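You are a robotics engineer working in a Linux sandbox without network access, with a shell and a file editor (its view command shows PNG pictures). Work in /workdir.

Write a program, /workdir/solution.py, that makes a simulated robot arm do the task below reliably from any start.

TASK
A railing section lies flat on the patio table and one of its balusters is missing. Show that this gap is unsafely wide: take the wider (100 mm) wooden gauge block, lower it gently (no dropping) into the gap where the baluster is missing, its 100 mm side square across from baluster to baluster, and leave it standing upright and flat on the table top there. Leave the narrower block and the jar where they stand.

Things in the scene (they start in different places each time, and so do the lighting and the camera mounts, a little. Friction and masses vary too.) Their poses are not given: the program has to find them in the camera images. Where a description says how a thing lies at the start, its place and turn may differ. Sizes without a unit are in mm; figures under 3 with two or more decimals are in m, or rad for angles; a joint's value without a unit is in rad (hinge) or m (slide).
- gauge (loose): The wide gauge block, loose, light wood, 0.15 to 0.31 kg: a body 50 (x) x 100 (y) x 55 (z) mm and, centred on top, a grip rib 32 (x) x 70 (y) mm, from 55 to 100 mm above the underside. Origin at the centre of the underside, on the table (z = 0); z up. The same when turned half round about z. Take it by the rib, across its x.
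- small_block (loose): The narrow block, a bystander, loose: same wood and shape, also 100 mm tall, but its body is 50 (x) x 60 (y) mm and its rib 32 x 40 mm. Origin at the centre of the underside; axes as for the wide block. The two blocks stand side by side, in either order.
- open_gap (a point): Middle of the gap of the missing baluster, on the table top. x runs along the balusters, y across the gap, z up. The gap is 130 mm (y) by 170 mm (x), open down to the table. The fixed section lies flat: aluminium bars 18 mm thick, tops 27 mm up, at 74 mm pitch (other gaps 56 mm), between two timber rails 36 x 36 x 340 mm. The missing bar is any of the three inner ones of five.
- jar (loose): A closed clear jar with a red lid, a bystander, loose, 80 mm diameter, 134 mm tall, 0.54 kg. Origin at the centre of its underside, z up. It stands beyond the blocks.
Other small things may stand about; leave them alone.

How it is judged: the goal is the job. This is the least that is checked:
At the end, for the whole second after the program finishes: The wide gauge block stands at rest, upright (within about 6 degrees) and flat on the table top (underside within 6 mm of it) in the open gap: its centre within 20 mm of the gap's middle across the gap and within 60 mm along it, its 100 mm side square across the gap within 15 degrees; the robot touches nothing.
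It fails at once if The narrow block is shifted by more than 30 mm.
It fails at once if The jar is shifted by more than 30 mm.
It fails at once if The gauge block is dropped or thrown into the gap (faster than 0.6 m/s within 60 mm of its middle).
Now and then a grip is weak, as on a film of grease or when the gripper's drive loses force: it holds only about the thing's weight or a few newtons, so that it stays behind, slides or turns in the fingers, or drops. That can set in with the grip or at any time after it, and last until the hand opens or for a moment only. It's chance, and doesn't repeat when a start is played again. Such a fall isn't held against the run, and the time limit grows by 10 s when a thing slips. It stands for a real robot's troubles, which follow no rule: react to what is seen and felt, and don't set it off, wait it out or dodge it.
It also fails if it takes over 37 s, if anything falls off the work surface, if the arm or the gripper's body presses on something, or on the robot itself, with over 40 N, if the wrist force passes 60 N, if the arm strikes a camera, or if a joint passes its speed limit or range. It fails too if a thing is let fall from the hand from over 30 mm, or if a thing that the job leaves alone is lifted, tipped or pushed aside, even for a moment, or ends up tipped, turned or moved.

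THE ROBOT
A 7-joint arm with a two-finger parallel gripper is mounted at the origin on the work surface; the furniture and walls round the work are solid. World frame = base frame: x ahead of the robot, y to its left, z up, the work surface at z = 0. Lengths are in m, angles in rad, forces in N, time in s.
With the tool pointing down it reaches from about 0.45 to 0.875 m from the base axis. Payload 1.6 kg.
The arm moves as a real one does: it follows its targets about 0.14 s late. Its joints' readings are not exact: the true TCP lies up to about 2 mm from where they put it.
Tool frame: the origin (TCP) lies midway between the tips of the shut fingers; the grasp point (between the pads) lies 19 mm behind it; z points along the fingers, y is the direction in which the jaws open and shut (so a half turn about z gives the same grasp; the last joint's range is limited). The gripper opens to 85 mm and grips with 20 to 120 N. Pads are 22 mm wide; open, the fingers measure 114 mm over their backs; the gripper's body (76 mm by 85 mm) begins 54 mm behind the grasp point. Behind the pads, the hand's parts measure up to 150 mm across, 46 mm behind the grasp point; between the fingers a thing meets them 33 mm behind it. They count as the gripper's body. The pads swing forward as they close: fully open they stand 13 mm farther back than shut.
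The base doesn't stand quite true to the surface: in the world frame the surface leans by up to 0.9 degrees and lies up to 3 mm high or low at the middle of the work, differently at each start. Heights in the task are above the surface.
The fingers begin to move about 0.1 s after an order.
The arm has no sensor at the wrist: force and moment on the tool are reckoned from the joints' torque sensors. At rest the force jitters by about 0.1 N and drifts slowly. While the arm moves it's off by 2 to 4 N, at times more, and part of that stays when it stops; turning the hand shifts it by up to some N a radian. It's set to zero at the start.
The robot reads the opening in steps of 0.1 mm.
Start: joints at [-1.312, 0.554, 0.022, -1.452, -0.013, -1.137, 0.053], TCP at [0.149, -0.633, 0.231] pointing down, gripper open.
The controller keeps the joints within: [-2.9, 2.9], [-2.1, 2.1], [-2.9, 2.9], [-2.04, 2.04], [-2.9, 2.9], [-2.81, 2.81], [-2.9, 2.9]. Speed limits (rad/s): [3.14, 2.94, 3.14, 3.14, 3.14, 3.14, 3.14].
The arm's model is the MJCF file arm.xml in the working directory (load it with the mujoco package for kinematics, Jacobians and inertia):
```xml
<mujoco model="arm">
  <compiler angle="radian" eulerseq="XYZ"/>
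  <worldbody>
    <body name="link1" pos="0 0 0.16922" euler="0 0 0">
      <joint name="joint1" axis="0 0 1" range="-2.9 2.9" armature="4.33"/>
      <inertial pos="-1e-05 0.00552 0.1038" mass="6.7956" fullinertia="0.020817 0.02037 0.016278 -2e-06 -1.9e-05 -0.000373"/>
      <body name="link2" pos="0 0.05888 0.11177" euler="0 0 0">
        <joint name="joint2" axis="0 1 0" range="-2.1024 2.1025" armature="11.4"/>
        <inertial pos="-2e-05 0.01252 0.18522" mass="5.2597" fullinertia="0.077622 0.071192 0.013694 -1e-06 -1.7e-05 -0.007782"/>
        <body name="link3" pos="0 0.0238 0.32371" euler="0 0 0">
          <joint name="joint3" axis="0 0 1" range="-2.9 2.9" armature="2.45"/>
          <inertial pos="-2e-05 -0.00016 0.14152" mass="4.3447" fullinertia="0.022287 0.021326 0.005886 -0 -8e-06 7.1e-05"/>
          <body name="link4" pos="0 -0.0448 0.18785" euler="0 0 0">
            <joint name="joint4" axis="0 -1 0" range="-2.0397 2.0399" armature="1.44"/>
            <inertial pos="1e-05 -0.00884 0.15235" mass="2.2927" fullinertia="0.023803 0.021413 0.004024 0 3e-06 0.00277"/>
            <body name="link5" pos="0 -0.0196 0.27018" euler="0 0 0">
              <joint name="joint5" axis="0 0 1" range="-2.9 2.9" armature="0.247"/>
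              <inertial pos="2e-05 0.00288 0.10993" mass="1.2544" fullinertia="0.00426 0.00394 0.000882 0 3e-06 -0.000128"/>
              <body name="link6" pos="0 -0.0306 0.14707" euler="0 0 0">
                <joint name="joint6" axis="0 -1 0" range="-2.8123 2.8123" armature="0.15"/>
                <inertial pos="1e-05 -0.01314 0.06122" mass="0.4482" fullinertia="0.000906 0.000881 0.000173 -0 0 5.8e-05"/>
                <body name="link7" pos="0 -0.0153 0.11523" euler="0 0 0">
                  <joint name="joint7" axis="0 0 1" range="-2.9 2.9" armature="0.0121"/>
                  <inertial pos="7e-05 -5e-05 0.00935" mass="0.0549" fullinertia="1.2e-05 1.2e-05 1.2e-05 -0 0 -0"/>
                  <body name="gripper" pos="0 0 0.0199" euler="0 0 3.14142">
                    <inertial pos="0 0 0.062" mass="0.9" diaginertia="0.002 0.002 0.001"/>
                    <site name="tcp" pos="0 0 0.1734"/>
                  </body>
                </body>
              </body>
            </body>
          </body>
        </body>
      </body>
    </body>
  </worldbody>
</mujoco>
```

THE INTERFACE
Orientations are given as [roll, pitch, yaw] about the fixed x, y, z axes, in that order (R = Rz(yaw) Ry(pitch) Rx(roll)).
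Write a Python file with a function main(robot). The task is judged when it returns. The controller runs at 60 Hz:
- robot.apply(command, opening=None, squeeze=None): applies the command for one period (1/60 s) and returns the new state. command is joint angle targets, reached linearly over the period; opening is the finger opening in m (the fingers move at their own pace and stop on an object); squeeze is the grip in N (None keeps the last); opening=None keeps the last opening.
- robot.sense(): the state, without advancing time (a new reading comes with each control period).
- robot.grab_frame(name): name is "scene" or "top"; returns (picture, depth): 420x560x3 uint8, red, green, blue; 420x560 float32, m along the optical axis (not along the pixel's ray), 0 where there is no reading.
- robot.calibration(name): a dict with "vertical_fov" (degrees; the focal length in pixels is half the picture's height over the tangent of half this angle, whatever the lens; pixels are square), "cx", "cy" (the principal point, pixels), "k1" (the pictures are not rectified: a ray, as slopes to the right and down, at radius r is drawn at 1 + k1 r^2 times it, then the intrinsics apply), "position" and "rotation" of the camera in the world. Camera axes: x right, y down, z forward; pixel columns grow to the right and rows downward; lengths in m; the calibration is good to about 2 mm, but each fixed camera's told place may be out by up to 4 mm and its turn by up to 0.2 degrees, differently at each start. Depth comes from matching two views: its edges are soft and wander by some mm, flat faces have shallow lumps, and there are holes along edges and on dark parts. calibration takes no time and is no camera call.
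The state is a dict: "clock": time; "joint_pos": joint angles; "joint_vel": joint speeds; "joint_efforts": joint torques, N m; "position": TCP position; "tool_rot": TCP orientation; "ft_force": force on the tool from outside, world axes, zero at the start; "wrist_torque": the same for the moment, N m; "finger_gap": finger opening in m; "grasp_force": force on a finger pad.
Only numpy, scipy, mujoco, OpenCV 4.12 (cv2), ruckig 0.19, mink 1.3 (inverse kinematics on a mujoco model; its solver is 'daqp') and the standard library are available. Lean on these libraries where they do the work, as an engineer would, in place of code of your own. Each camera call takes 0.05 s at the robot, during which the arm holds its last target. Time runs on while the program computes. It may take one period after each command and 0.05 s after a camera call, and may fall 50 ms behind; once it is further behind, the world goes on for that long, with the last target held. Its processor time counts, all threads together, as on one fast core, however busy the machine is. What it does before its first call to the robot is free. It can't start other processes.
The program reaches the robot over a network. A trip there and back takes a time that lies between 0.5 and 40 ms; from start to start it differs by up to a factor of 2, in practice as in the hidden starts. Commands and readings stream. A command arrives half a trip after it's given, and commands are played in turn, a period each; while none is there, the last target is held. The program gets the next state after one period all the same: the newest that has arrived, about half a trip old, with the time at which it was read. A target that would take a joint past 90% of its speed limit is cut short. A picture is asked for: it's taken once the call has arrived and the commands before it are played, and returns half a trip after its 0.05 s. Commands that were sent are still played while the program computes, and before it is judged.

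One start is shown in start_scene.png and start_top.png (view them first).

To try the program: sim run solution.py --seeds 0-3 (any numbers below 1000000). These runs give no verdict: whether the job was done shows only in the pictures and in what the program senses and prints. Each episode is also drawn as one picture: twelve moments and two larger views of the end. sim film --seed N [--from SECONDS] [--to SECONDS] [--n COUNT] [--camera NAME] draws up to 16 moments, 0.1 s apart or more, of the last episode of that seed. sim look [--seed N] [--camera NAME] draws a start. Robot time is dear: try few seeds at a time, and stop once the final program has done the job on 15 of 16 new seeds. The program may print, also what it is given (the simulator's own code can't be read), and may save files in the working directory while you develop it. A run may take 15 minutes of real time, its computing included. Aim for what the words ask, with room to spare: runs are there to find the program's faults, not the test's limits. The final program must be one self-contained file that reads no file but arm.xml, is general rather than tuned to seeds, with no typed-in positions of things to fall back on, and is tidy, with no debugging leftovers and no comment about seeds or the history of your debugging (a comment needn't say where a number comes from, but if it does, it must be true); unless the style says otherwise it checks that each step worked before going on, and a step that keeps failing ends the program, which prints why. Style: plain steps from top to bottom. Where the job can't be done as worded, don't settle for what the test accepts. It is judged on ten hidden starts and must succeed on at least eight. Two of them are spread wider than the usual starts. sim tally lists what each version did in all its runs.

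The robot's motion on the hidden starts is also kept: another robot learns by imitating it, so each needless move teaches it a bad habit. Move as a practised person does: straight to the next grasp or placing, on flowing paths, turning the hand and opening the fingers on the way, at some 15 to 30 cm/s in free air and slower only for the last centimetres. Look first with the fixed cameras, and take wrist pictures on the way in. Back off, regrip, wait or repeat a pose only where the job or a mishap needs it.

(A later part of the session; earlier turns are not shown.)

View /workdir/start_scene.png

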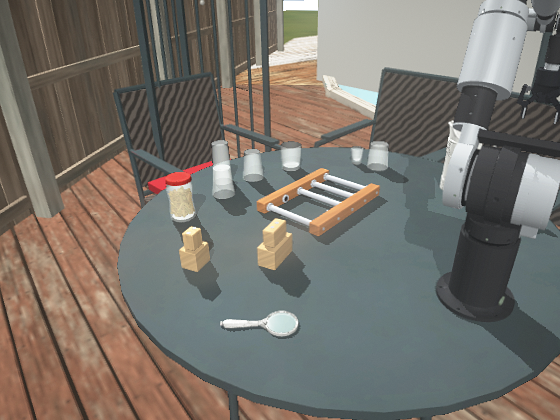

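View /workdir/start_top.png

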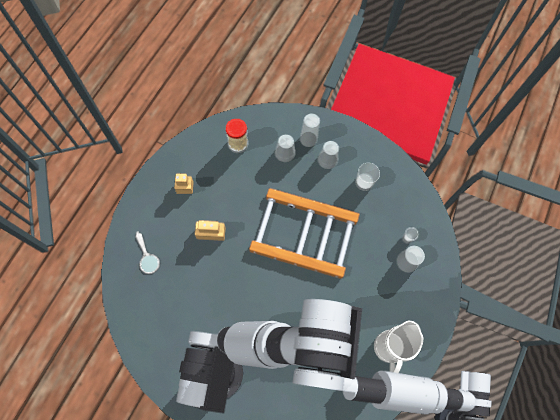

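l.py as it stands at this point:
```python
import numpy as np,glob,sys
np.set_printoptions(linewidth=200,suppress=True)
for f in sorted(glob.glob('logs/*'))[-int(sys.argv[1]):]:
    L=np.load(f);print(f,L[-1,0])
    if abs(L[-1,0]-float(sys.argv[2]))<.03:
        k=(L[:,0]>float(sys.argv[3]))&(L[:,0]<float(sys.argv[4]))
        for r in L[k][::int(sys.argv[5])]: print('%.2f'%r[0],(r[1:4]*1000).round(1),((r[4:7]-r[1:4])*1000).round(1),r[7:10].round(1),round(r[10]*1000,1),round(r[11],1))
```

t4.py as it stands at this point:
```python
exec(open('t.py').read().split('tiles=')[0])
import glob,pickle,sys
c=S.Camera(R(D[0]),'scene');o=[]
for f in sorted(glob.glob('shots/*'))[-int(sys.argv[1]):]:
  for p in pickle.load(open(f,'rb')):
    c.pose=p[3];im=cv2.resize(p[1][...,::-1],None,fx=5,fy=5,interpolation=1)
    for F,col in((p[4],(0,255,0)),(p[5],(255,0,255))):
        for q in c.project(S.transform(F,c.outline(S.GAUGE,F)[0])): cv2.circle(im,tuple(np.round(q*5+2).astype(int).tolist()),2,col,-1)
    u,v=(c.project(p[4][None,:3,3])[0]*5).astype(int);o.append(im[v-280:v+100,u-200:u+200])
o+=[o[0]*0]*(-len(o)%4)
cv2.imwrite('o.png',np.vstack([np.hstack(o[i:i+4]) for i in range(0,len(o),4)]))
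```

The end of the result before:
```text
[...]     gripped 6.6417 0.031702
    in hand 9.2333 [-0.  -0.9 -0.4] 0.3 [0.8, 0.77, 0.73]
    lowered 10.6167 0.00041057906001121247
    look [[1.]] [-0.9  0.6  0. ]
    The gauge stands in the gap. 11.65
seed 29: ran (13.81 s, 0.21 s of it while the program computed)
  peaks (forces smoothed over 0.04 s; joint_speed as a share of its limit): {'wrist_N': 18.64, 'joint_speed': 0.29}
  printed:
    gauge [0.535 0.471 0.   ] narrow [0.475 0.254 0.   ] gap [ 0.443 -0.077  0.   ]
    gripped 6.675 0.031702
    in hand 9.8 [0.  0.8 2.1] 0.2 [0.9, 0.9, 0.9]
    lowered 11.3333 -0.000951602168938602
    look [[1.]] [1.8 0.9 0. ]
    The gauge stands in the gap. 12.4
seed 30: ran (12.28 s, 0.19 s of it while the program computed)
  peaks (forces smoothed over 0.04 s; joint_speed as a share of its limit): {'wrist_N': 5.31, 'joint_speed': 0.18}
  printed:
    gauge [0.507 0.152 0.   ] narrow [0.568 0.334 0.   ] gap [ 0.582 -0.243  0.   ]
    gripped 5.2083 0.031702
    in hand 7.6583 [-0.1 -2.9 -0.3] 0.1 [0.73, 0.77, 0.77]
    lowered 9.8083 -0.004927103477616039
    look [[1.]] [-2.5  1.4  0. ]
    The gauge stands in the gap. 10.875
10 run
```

```bash
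cd /workdir; python l.py 10 9.6583 5.4 8.95 3|grep -v logs; echo; python l.py 10 10.875 5.1 10.1 8|grep -v logs; sim film --seed 23 --from 7.5 --to 9.6 --n 8
```

```text
5.42 [632.2 211.6  61. ] [ 0.3 -0.   0.7] [-1.9  3.1  0.2] 48.5 0.0
5.47 [632.2 211.6  61. ] [0.3 0.1 0.7] [-2.   3.   0.2] 41.0 0.0
5.52 [632.2 211.6  61. ] [0.4 0.1 0.7] [-2.4  3.4  2.3] 33.5 1.5
5.57 [632.2 211.6  61.1] [0.5 0.2 0.7] [-2.6  3.9  6.3] 31.7 31.8
5.62 [632.2 211.6  61.8] [ 0.5  0.2 -0. ] [-2.1  3.6  5.5] 31.7 31.6
5.67 [632.2 211.6  64.1] [ 0.5  0.2 -2.3] [-1.9  3.9  4.9] 31.7 31.5
5.72 [632.2 211.6  68.4] [ 0.5  0.2 -6.6] [-0.6  3.8  3.3] 31.7 31.4
5.77 [632.2 211.6  74.7] [  0.3   0.1 -12.9] [-0.4  4.   0.7] 31.7 31.1
5.82 [632.2 211.5  83.1] [ -1.   -0.2 -20.7] [-1.4  3.8 -3.5] 31.7 30.7
5.87 [632.2 211.1  93.4] [ -2.2  -0.2 -28.9] [-2.2  4.  -4.5] 31.7 30.7
5.92 [632.  209.8 105.1] [ -2.3   1.  -35.7] [-2.2  4.  -4.8] 31.7 30.7
5.97 [631.7 206.9 115.9] [ -1.6   3.9 -39. ] [-2.3  3.9 -4.3] 31.7 30.7
6.02 [631.1 202.3 124.1] [ -0.5   8.4 -37.3] [-2.1  3.3 -3.5] 31.7 30.7
6.07 [630.3 195.6 129.9] [  0.8  14.5 -31.8] [-2.3  1.8 -2.7] 31.7 30.6
6.12 [628.9 186.3 133.7] [  2.2  22.6 -24.6] [-1.9  2.5 -1.8] 31.7 30.6
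6.17 [627.1 174.5 135.9] [  3.9  31.5 -17. ] [-2.5  3.3 -2.5] 31.7 30.7
6.22 [624.9 161.3 136.8] [  6.1  39.5 -10. ] [-1.3  4.5 -1.8] 31.7 30.7
6.27 [622.4 148.  137. ] [ 8.1 44.8 -4.8] [-0.7  5.2 -1.3] 31.7 30.7
6.32 [619.6 134.8 137. ] [ 9.2 47.  -1.8] [ 0.2  4.2 -1.5] 31.7 30.7
6.37 [616.5 121.9 137. ] [ 9.4 46.7 -0.5] [-1.2  2.5 -1.5] 31.7 30.4
6.42 [613.2 109.1 137. ] [10.  45.5 -0.3] [-0.9  1.8 -2.5] 31.7 30.4
6.47 [609.7  96.6 137. ] [10.9 44.1 -0.4] [-0.5  1.4 -2.2] 31.7 30.4
6.52 [605.9  84.4 137. ] [11.8 42.9 -0.6] [-1.5  2.5 -2.9] 31.7 29.8
6.57 [601.9  72.3 137. ] [12.5 41.9 -0.7] [-1.2  1.6 -2.4] 31.7 29.8
6.62 [597.7  60.4 137. ] [13.3 41.2 -0.7] [-1.1  1.3 -3. ] 31.7 29.8
6.67 [593.2  48.7 137. ] [14.1 40.5 -0.7] [-1.3  1.9 -2.1] 31.7 29.8
6.72 [588.4  37.1 137. ] [15.  39.9 -0.6] [-0.5  2.3 -3.1] 31.7 29.8
6.77 [583.4  25.7 137. ] [15.8 39.3 -0.6] [-1.1  1.6 -3.7] 31.7 29.8
6.82 [578.2  14.4 137. ] [16.7 38.8 -0.6] [-1.1  1.2 -3.9] 31.7 29.8
6.87 [572.7   3.2 137. ] [17.6 38.4 -0.6] [-0.9  1.8 -4.2] 31.7 29.8
6.92 [566.8  -7.9 137. ] [18.5 38.  -0.6] [-0.9  1.2 -3.4] 31.7 29.8
6.97 [560.7 -18.9 137. ] [19.4 37.7 -0.6] [ 0.1  0.9 -3. ] 31.7 29.8
7.02 [554.3 -29.9 137. ] [20.5 37.5 -0.6] [-0.4  0.9 -3.7] 31.7 29.8
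7.07 [547.5 -40.9 137. ] [21.6 37.3 -0.6] [ 0.3  1.3 -3.2] 31.7 29.8
7.12 [540.3 -51.8 137. ] [22.8 37.1 -0.6] [-0.1  0.5 -1.9] 31.7 29.8
7.17 [532.8 -62.6 137. ] [24.  37.  -0.5] [ 0.9  1.4 -2.5] 31.7 29.8
7.22 [524.9 -73.4 136.6] [25.3 36.9 -0.2] [ 0.5  1.  -3.2] 31.7 29.8
7.27 [517.  -83.6 135.4] [26.1 36.2  1. ] [ 1.1 -0.1 -2.2] 31.7 29.8
7.32 [510.2 -92.3 132.6] [25.6 34.   3.7] [ 1.5  0.2 -3.3] 31.7 29.8
7.37 [504.8 -98.8 128.2] [23.4 29.8  7.9] [ 0.3  0.2 -1.9] 31.7 29.8
7.42 [ 501.1 -103.3  122.1] [19.6 24.  13.2] [-0.1 -0.6 -3. ] 31.7 29.8
7.47 [ 498.7 -106.1  115.8] [15.1 17.5 17.6] [-0.7 -1.3 -2.5] 31.7 29.8
7.52 [ 497.3 -107.7  110.8] [10.6 11.1 19.4] [-0.2 -1.3 -1.6] 31.7 29.8
7.57 [ 496.5 -108.6  107.7] [ 6.7  5.8 18.2] [-1.  -1.6 -2.1] 31.7 29.8
7.62 [ 496.1 -109.   106.3] [ 3.7  2.4 14.4] [-0.7 -0.8 -2.3] 31.7 29.8
7.67 [ 496.1 -109.1  106. ] [1.7 0.7 9.4] [-0.4 -0.4 -2. ] 31.7 29.8
7.72 [ 496.1 -109.1  106. ] [ 0.4 -0.   5. ] [ 0.  0. -2.] 31.7 29.8
7.86 [ 496.1 -109.1  106. ] [-0.3  0.2 -0.1] [ 0.1  0.1 -1.9] 31.7 29.8
7.91 [ 496.1 -109.1  105.8] [-0.1  0.2 -0.2] [ 0.   0.1 -1.6] 31.7 29.8
7.96 [ 496.1 -109.1  104.7] [-0.   0.1  0.9] [-0.1  0.1 -1.6] 31.7 29.8
8.01 [ 496.1 -109.1  101.7] [-0.  -0.   3.7] [-0.2 -0.1 -1.5] 31.7 29.8
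8.06 [ 496.1 -109.1   97.2] [ 0.  -0.   8.1] [ 0.  -0.2 -1.3] 31.7 29.8
8.11 [ 496.1 -109.1   92.3] [ 0.3  0.1 12.3] [ 0.1  0.  -1.6] 31.7 29.8
8.16 [ 496.1 -109.1   87.3] [ 0.7  0.3 15.7] [-0.4  0.2 -0.9] 31.7 29.8
8.21 [ 496.1 -109.1   82.8] [ 1.   0.3 17.3] [-0.3  0.1 -1.1] 31.7 29.8
8.26 [ 496.1 -109.1   79. ] [ 1.   0.3 16.9] [ 0.4 -0.4 -1. ] 31.7 29.8
8.31 [ 496.1 -109.1   75.8] [ 0.7  0.2 15. ] [-0.  -0.3 -2.1] 31.7 29.8
8.36 [ 496.1 -109.1   73.3] [ 0.2  0.2 12.4] [-0.6 -0.4 -2.2] 31.7 29.8
8.41 [ 496.1 -109.1   71.2] [-0.2  0.1  9.9] [-0.2 -0.9 -3.1] 31.7 29.8
8.46 [ 496.1 -109.1   69.5] [-0.4  0.   7.7] [ 0.4 -0.1 -3. ] 31.7 29.8
8.51 [ 496.1 -109.1   68.1] [-0.5 -0.   6.1] [ 1.1  0.3 -3.2] 31.7 29.8
8.56 [ 496.1 -109.1   66.9] [-0.5 -0.   5. ] [ 0.9  0.2 -2.8] 31.7 29.8
8.61 [ 496.1 -109.1   66. ] [-0.3 -0.1  4.2] [ 0.9  0.4 -2.6] 31.7 29.8
8.66 [ 496.  -109.1   70.2] [-0.  -0.5 -1. ] [-1.8 -2.2 15.8] 31.7 32.0
8.71 [ 496.  -109.1   70.2] [ 0.1 -1.2 -1.5] [-2.5 -1.9 15.6] 31.7 32.1
8.76 [ 496.  -109.1   70.2] [ 0.2 -1.4 -1.6] [-2.  -0.2 12.8] 31.7 31.9
8.81 [ 496.  -109.1   70.2] [ 0.3 -0.9 -1.4] [ 1.1  0.7 -0.1] 34.1 0.0
8.86 [ 496.  -109.1   70.2] [ 0.4 -0.4 -1. ] [ 0.3  1.  -0. ] 41.3 0.0
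8.91 [ 496.  -109.1   70.2] [ 0.6 -0.2 -0.7] [0.5 0.8 0.1] 48.6 0.0

5.12 [539.4 322.5  87.2] [ 2.6 -0.  35.4] [-0.8  1.7 -0.3] 58.0 0.0
5.25 [539.4 322.5  72.2] [ 0.   2.1 23.1] [ 0.3  1.4 -0.9] 58.0 0.0
5.38 [539.4 322.5  62.6] [-0.2  1.4 14.1] [-0.2  0.7 -1. ] 58.0 0.0
5.52 [539.4 322.5  61. ] [0.1 0.4 4.8] [-0.   1.4 -0.8] 58.0 0.0
5.65 [539.4 322.5  61. ] [0.1 0.  0.8] [-0.4  1.9 -0.3] 56.6 0.0
5.78 [539.4 322.5  61. ] [0.4 0.1 0.7] [0.6 1.6 0.2] 37.3 0.0
5.92 [539.4 322.5  61.8] [ 0.5  0.2 -0. ] [0.  1.7 5.1] 31.7 26.1
6.05 [539.4 322.5  72.4] [  0.2   0.1 -10.6] [0.9 2.1 1.3] 31.7 25.5
6.18 [539.5 321.7  97.2] [ -2.4  -0.4 -30.4] [-0.   1.5 -3.7] 31.7 25.1
6.32 [541.5 313.3 124.1] [ -3.2   8.1 -35.4] [ 0.2  1.9 -3.2] 31.7 25.1
6.45 [546.4 289.9 135.4] [ -6.2  27.6 -18.1] [ 0.2  2.7 -2.6] 31.7 25.1
6.58 [552.3 254.7 137. ] [-6.9 44.3 -3.2] [-0.4  2.6 -2.1] 31.7 25.1
6.72 [556.2 219.5 137. ] [-5.4 44.2 -0.2] [ 0.2  1.  -3.7] 31.7 25.1
6.85 [557.8 185.4 137. ] [-2.6 41.7 -0.8] [ 0.3  1.1 -3.6] 31.7 25.1
6.98 [557.5 152.2 137. ] [-0.1 40.3 -0.9] [ 0.3  0.8 -3.8] 31.7 25.1
7.12 [555.2 119.8 137. ] [ 2.2 39.2 -0.8] [ 0.6  1.2 -2.1] 31.7 25.1
7.25 [551.   88.1 137. ] [ 4.5 38.5 -0.8] [ 0.6  1.5 -3.6] 31.7 25.1
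7.38 [545.   56.7 137. ] [ 6.8 38.  -0.7] [ 1.   0.7 -2.1] 31.7 25.1
7.52 [536.9  25.4 137. ] [ 9.2 37.9 -0.8] [ 0.4  0.6 -1.2] 31.7 25.1
7.65 [526.6  -6.1 137. ] [11.9 38.1 -0.7] [ 1.   1.8 -3.1] 31.7 25.1
7.78 [513.8 -37.9 137. ] [15.  38.6 -0.7] [-0.5  1.6 -3. ] 31.7 25.1
7.92 [498.5 -69.5 135.4] [18.1 38.5  0.9] [ 2.1  1.7 -3.4] 31.7 25.1
8.05 [487.1 -90.4 124.3] [15.  27.8 11. ] [ 0.9  0.1 -3.1] 31.7 25.1
8.18 [483.1 -97.4 109.6] [ 6.4  9.5 18.4] [-0.8 -0.7 -1.8] 31.7 25.1
8.32 [482.4 -98.6 106. ] [0.8 0.7 8.5] [-0.7 -0.2 -3.1] 31.7 25.1
8.53 [482.4 -98.6 105.9] [-0.3  0.1 -0.3] [ 0.3  0.4 -3. ] 31.7 25.1
8.67 [482.4 -98.6 100.4] [-0.  -0.1  5.2] [ 0.   0.1 -2.7] 31.7 25.1
8.80 [482.4 -98.6  87.3] [ 0.8  0.3 15.3] [ 0.1 -0.1 -2. ] 31.7 25.1
8.93 [482.4 -98.6  76.8] [ 0.7  0.3 14.9] [ 0.3  0.8 -3.4] 31.7 25.1
9.07 [482.4 -98.6  70.6] [-0.3  0.1  8.5] [ 0.   0.5 -2.8] 31.7 25.1
9.20 [482.4 -98.6  66.9] [-0.4 -0.1  4.7] [ 0.2  1.  -3. ] 31.7 25.1
9.33 [482.4 -98.6  64.8] [-0.1 -0.1  3. ] [ 0.1  0.3 -2.5] 31.7 25.1
9.47 [482.4 -98.6  63.4] [ 0.1 -0.   2.2] [ 0.2  0.3 -2.3] 31.7 25.1
9.60 [482.4 -98.6  62.2] [ 0.1 -0.   1.8] [ 0.5  0.6 -2.6] 31.7 25.1
9.73 [482.4 -98.6  61. ] [ 0.1 -0.   1.7] [ 0.9  0.7 -2.3] 31.7 25.1
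9.87 [482.4 -98.6  62.3] [ 0.3  0.  -0.5] [-2.2  3.7 17.7] 31.7 27.6
10.00 [482.4 -98.6  62.3] [ 0.4 -0.2 -0.5] [ 0.3  1.1 -0.4] 33.2 0.0
5.11 [507.  152.4  61. ] [0.4 0.1 0.8] [-0.9  0.3  0.3] 44.8 0.0
5.24 [507.  152.4  61.1] [0.6 0.1 0.8] [-2.1  1.1  7. ] 31.7 28.0
5.38 [507.  152.4  66.7] [ 0.6  0.2 -4.9] [-0.   0.9  2.7] 31.7 27.6
5.51 [507.1 152.3  86.3] [ -1.8  -0.4 -22.6] [-1.   0.5 -3.2] 31.7 26.9
5.64 [509.5 148.3 115.9] [ -4.3   3.4 -36.6] [-1.   0.4 -3.1] 31.7 26.9
5.78 [518.1 133.2 132.6] [-10.2  17.3 -25.2] [-0.5  1.6 -1.8] 31.7 27.0
5.91 [533.6 103.3 136.9] [-17.7  36.5  -7.3] [-2.2  2.3 -0.3] 31.7 27.0
6.04 [548.7  69.7 137. ] [-18.8  43.9   0.5] [-0.5  1.4 -1.4] 31.7 27.0
6.17 [561.3  35.3 137. ] [-16.5  44.8   1.2] [-1.2  1.  -1.9] 31.7 27.0
6.31 [571.6   0.5 137. ] [-13.7  45.3   0.8] [ 0.3 -0.1 -2.9] 31.7 27.0
6.44 [579.5 -34.9 137. ] [-10.7  45.9   0.7] [-0.3  1.9 -3.2] 31.7 27.0
6.58 [585.1 -70.8 137. ] [-7.7 46.5  0.8] [-0.8  1.5 -2.4] 31.7 27.0
6.71 [ 588.5 -107.1  137. ] [-4.7 47.1  0.8] [-0.2  0.7 -2.8] 31.7 27.0
6.84 [ 589.6 -143.8  137. ] [-1.8 47.6  0.8] [-0.8  0.5 -2. ] 31.7 27.0
6.97 [ 588.4 -180.8  137. ] [ 1.2 48.   0.8] [-0.8  1.7 -2.1] 31.7 27.0
7.11 [ 585.3 -215.9  134.1] [ 3.8 46.2  3.6] [-0.8  1.  -2.4] 31.7 27.0
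7.24 [ 582.8 -236.1  120.9] [ 3.9 30.5 15.1] [-0.2  1.8 -1.5] 31.7 27.0
7.38 [ 581.9 -242.2  108. ] [ 1.4 11.4 17.7] [-0.4  0.8 -0.8] 31.7 26.9
7.51 [ 581.8 -242.9  106. ] [0.  2.  5.3] [ 0.1 -0.  -2.5] 31.7 26.9
7.72 [ 581.8 -242.9  105.6] [0.4 1.1 0.3] [-0.1  1.  -1.4] 31.7 26.9
7.86 [ 581.8 -242.9   97.2] [0.5 0.8 8.3] [-0.2  1.2 -1.4] 31.7 25.4
7.99 [ 581.8 -242.9   84.2] [ 1.1  0.1 17.1] [ 0.2  2.2 -0.5] 31.7 24.1
8.12 [ 581.8 -242.9   74.9] [ 0.3  0.2 13.2] [-1.1  1.7 -0.7] 31.7 24.1
8.26 [ 581.8 -242.9   69.5] [-0.5  0.3  6.9] [-0.5  0.5 -1.2] 31.7 24.1
8.39 [ 581.8 -242.9   66.3] [-0.3  0.1  4.1] [-0.1  0.8 -1. ] 31.7 24.1
8.53 [ 581.8 -242.9   64.4] [ 0.  -0.   2.8] [ 0.3  0.7 -0.9] 31.7 24.1
8.66 [ 581.8 -242.9   63.1] [ 0.1 -0.   2.1] [-0.2  0.6 -1. ] 31.7 24.1
8.79 [ 581.8 -242.9   61.9] [ 0.1 -0.   1.8] [-0.3  0.8 -1.4] 31.7 24.1
8.93 [ 581.8 -242.9   60.7] [ 0.1 -0.   1.7] [-0.3  0.6 -1.5] 31.7 24.1
9.06 [ 581.8 -242.9   59.5] [ 0.  -0.   1.6] [-0.   0.5 -1.4] 31.7 24.1
9.19 [ 581.8 -242.9   58.3] [ 0.  -0.1  1.7] [-0.9  0.9  2.6] 31.7 23.7
9.32 [ 581.8 -242.9   57.1] [ 0.2 -0.3  2. ] [-1.2  0.5  2.5] 31.7 23.8
9.46 [ 581.8 -242.9   56.4] [ 0.2 -0.2  1.3] [-0.9  0.4  2.4] 31.7 23.8
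9.59 [ 581.8 -242.9   56. ] [ 0.2 -0.1  0.7] [-0.7  0.   2.4] 31.7 23.8
9.72 [ 581.8 -242.9   56. ] [ 0.1 -0.1  0.2] [-0.7  0.2  2.6] 31.7 23.8
9.86 [ 581.8 -242.9   56. ] [ 0.1 -0.1  0.1] [-0.7  0.1  2.7] 31.7 23.8
9.99 [ 581.8 -242.9   56. ] [-0.   0.1 -0.1] [-0.5  0.3  0.9] 37.6 0.0
picture: /workdir/pics/part_0_23.png
```

View /workdir/pics/part_0_23.png

```bash
cd /workdir; python t4.py 10; sim tally
```

View /workdir/o.png

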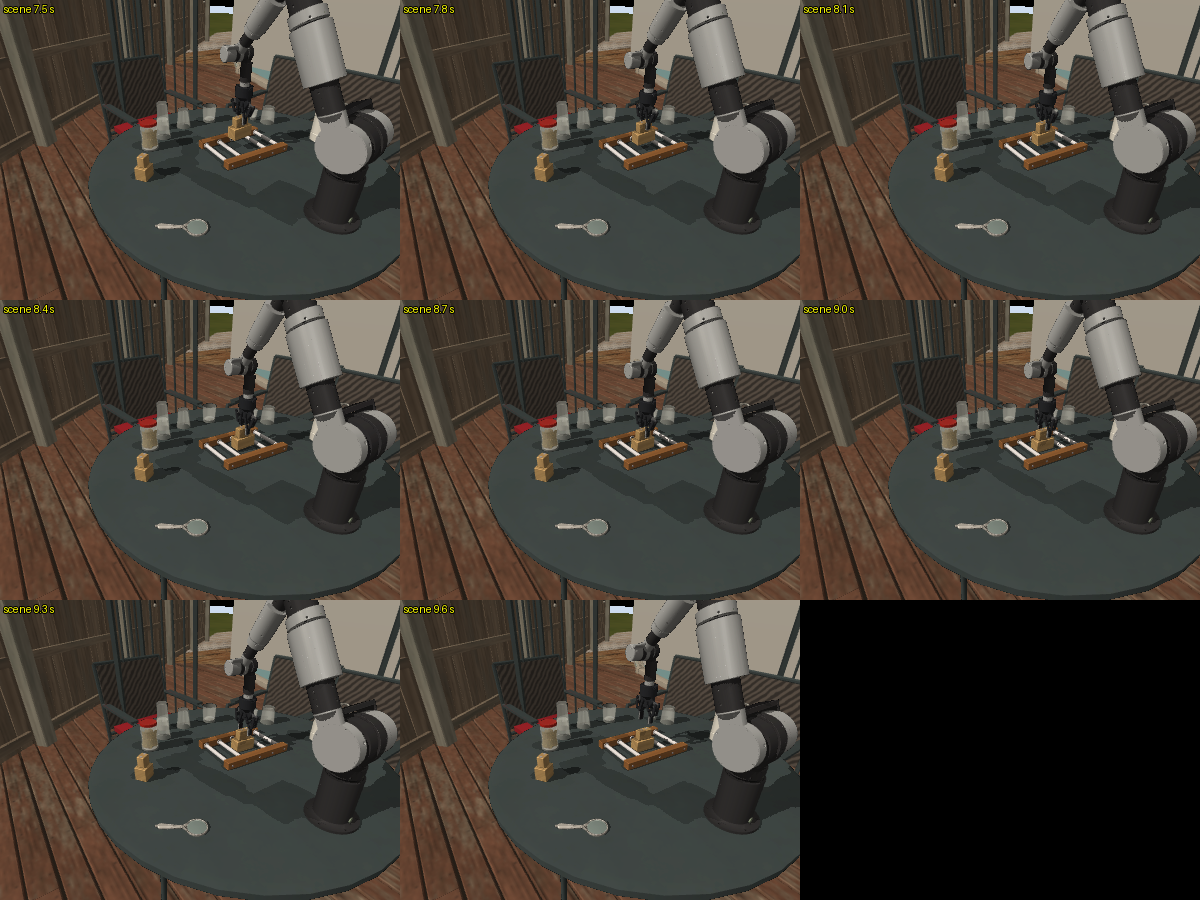

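```text
version 1, cap.py: 8 runs, on seeds 0-7; peak wrist force 0 N, highest fall 0 mm, largest shift of a thing to be left alone 0 mm
version 2, solution.py: 4 runs, on seeds 0-3; peak wrist force 39 N, highest fall 0 mm, largest shift of a thing to be left alone 0 mm
version 3, solution.py: 6 runs, on seeds 2-7; peak wrist force 33 N, highest fall 0 mm, largest shift of a thing to be left alone 0 mm
version 4, solution.py: 12 runs, on seeds 10-21; peak wrist force 43 N, highest fall 1 mm, largest shift of a thing to be left alone 0 mm
version 5, cap.py: 16 runs, on seeds 14,21-35; peak wrist force 0 N, highest fall 0 mm, largest shift of a thing to be left alone 0 mm
version 6, solution.py as it stands: 12 runs, on seeds 14-15,21-30; peak wrist force 23 N, highest fall 0 mm, largest shift of a thing to be left alone 0 mm
```

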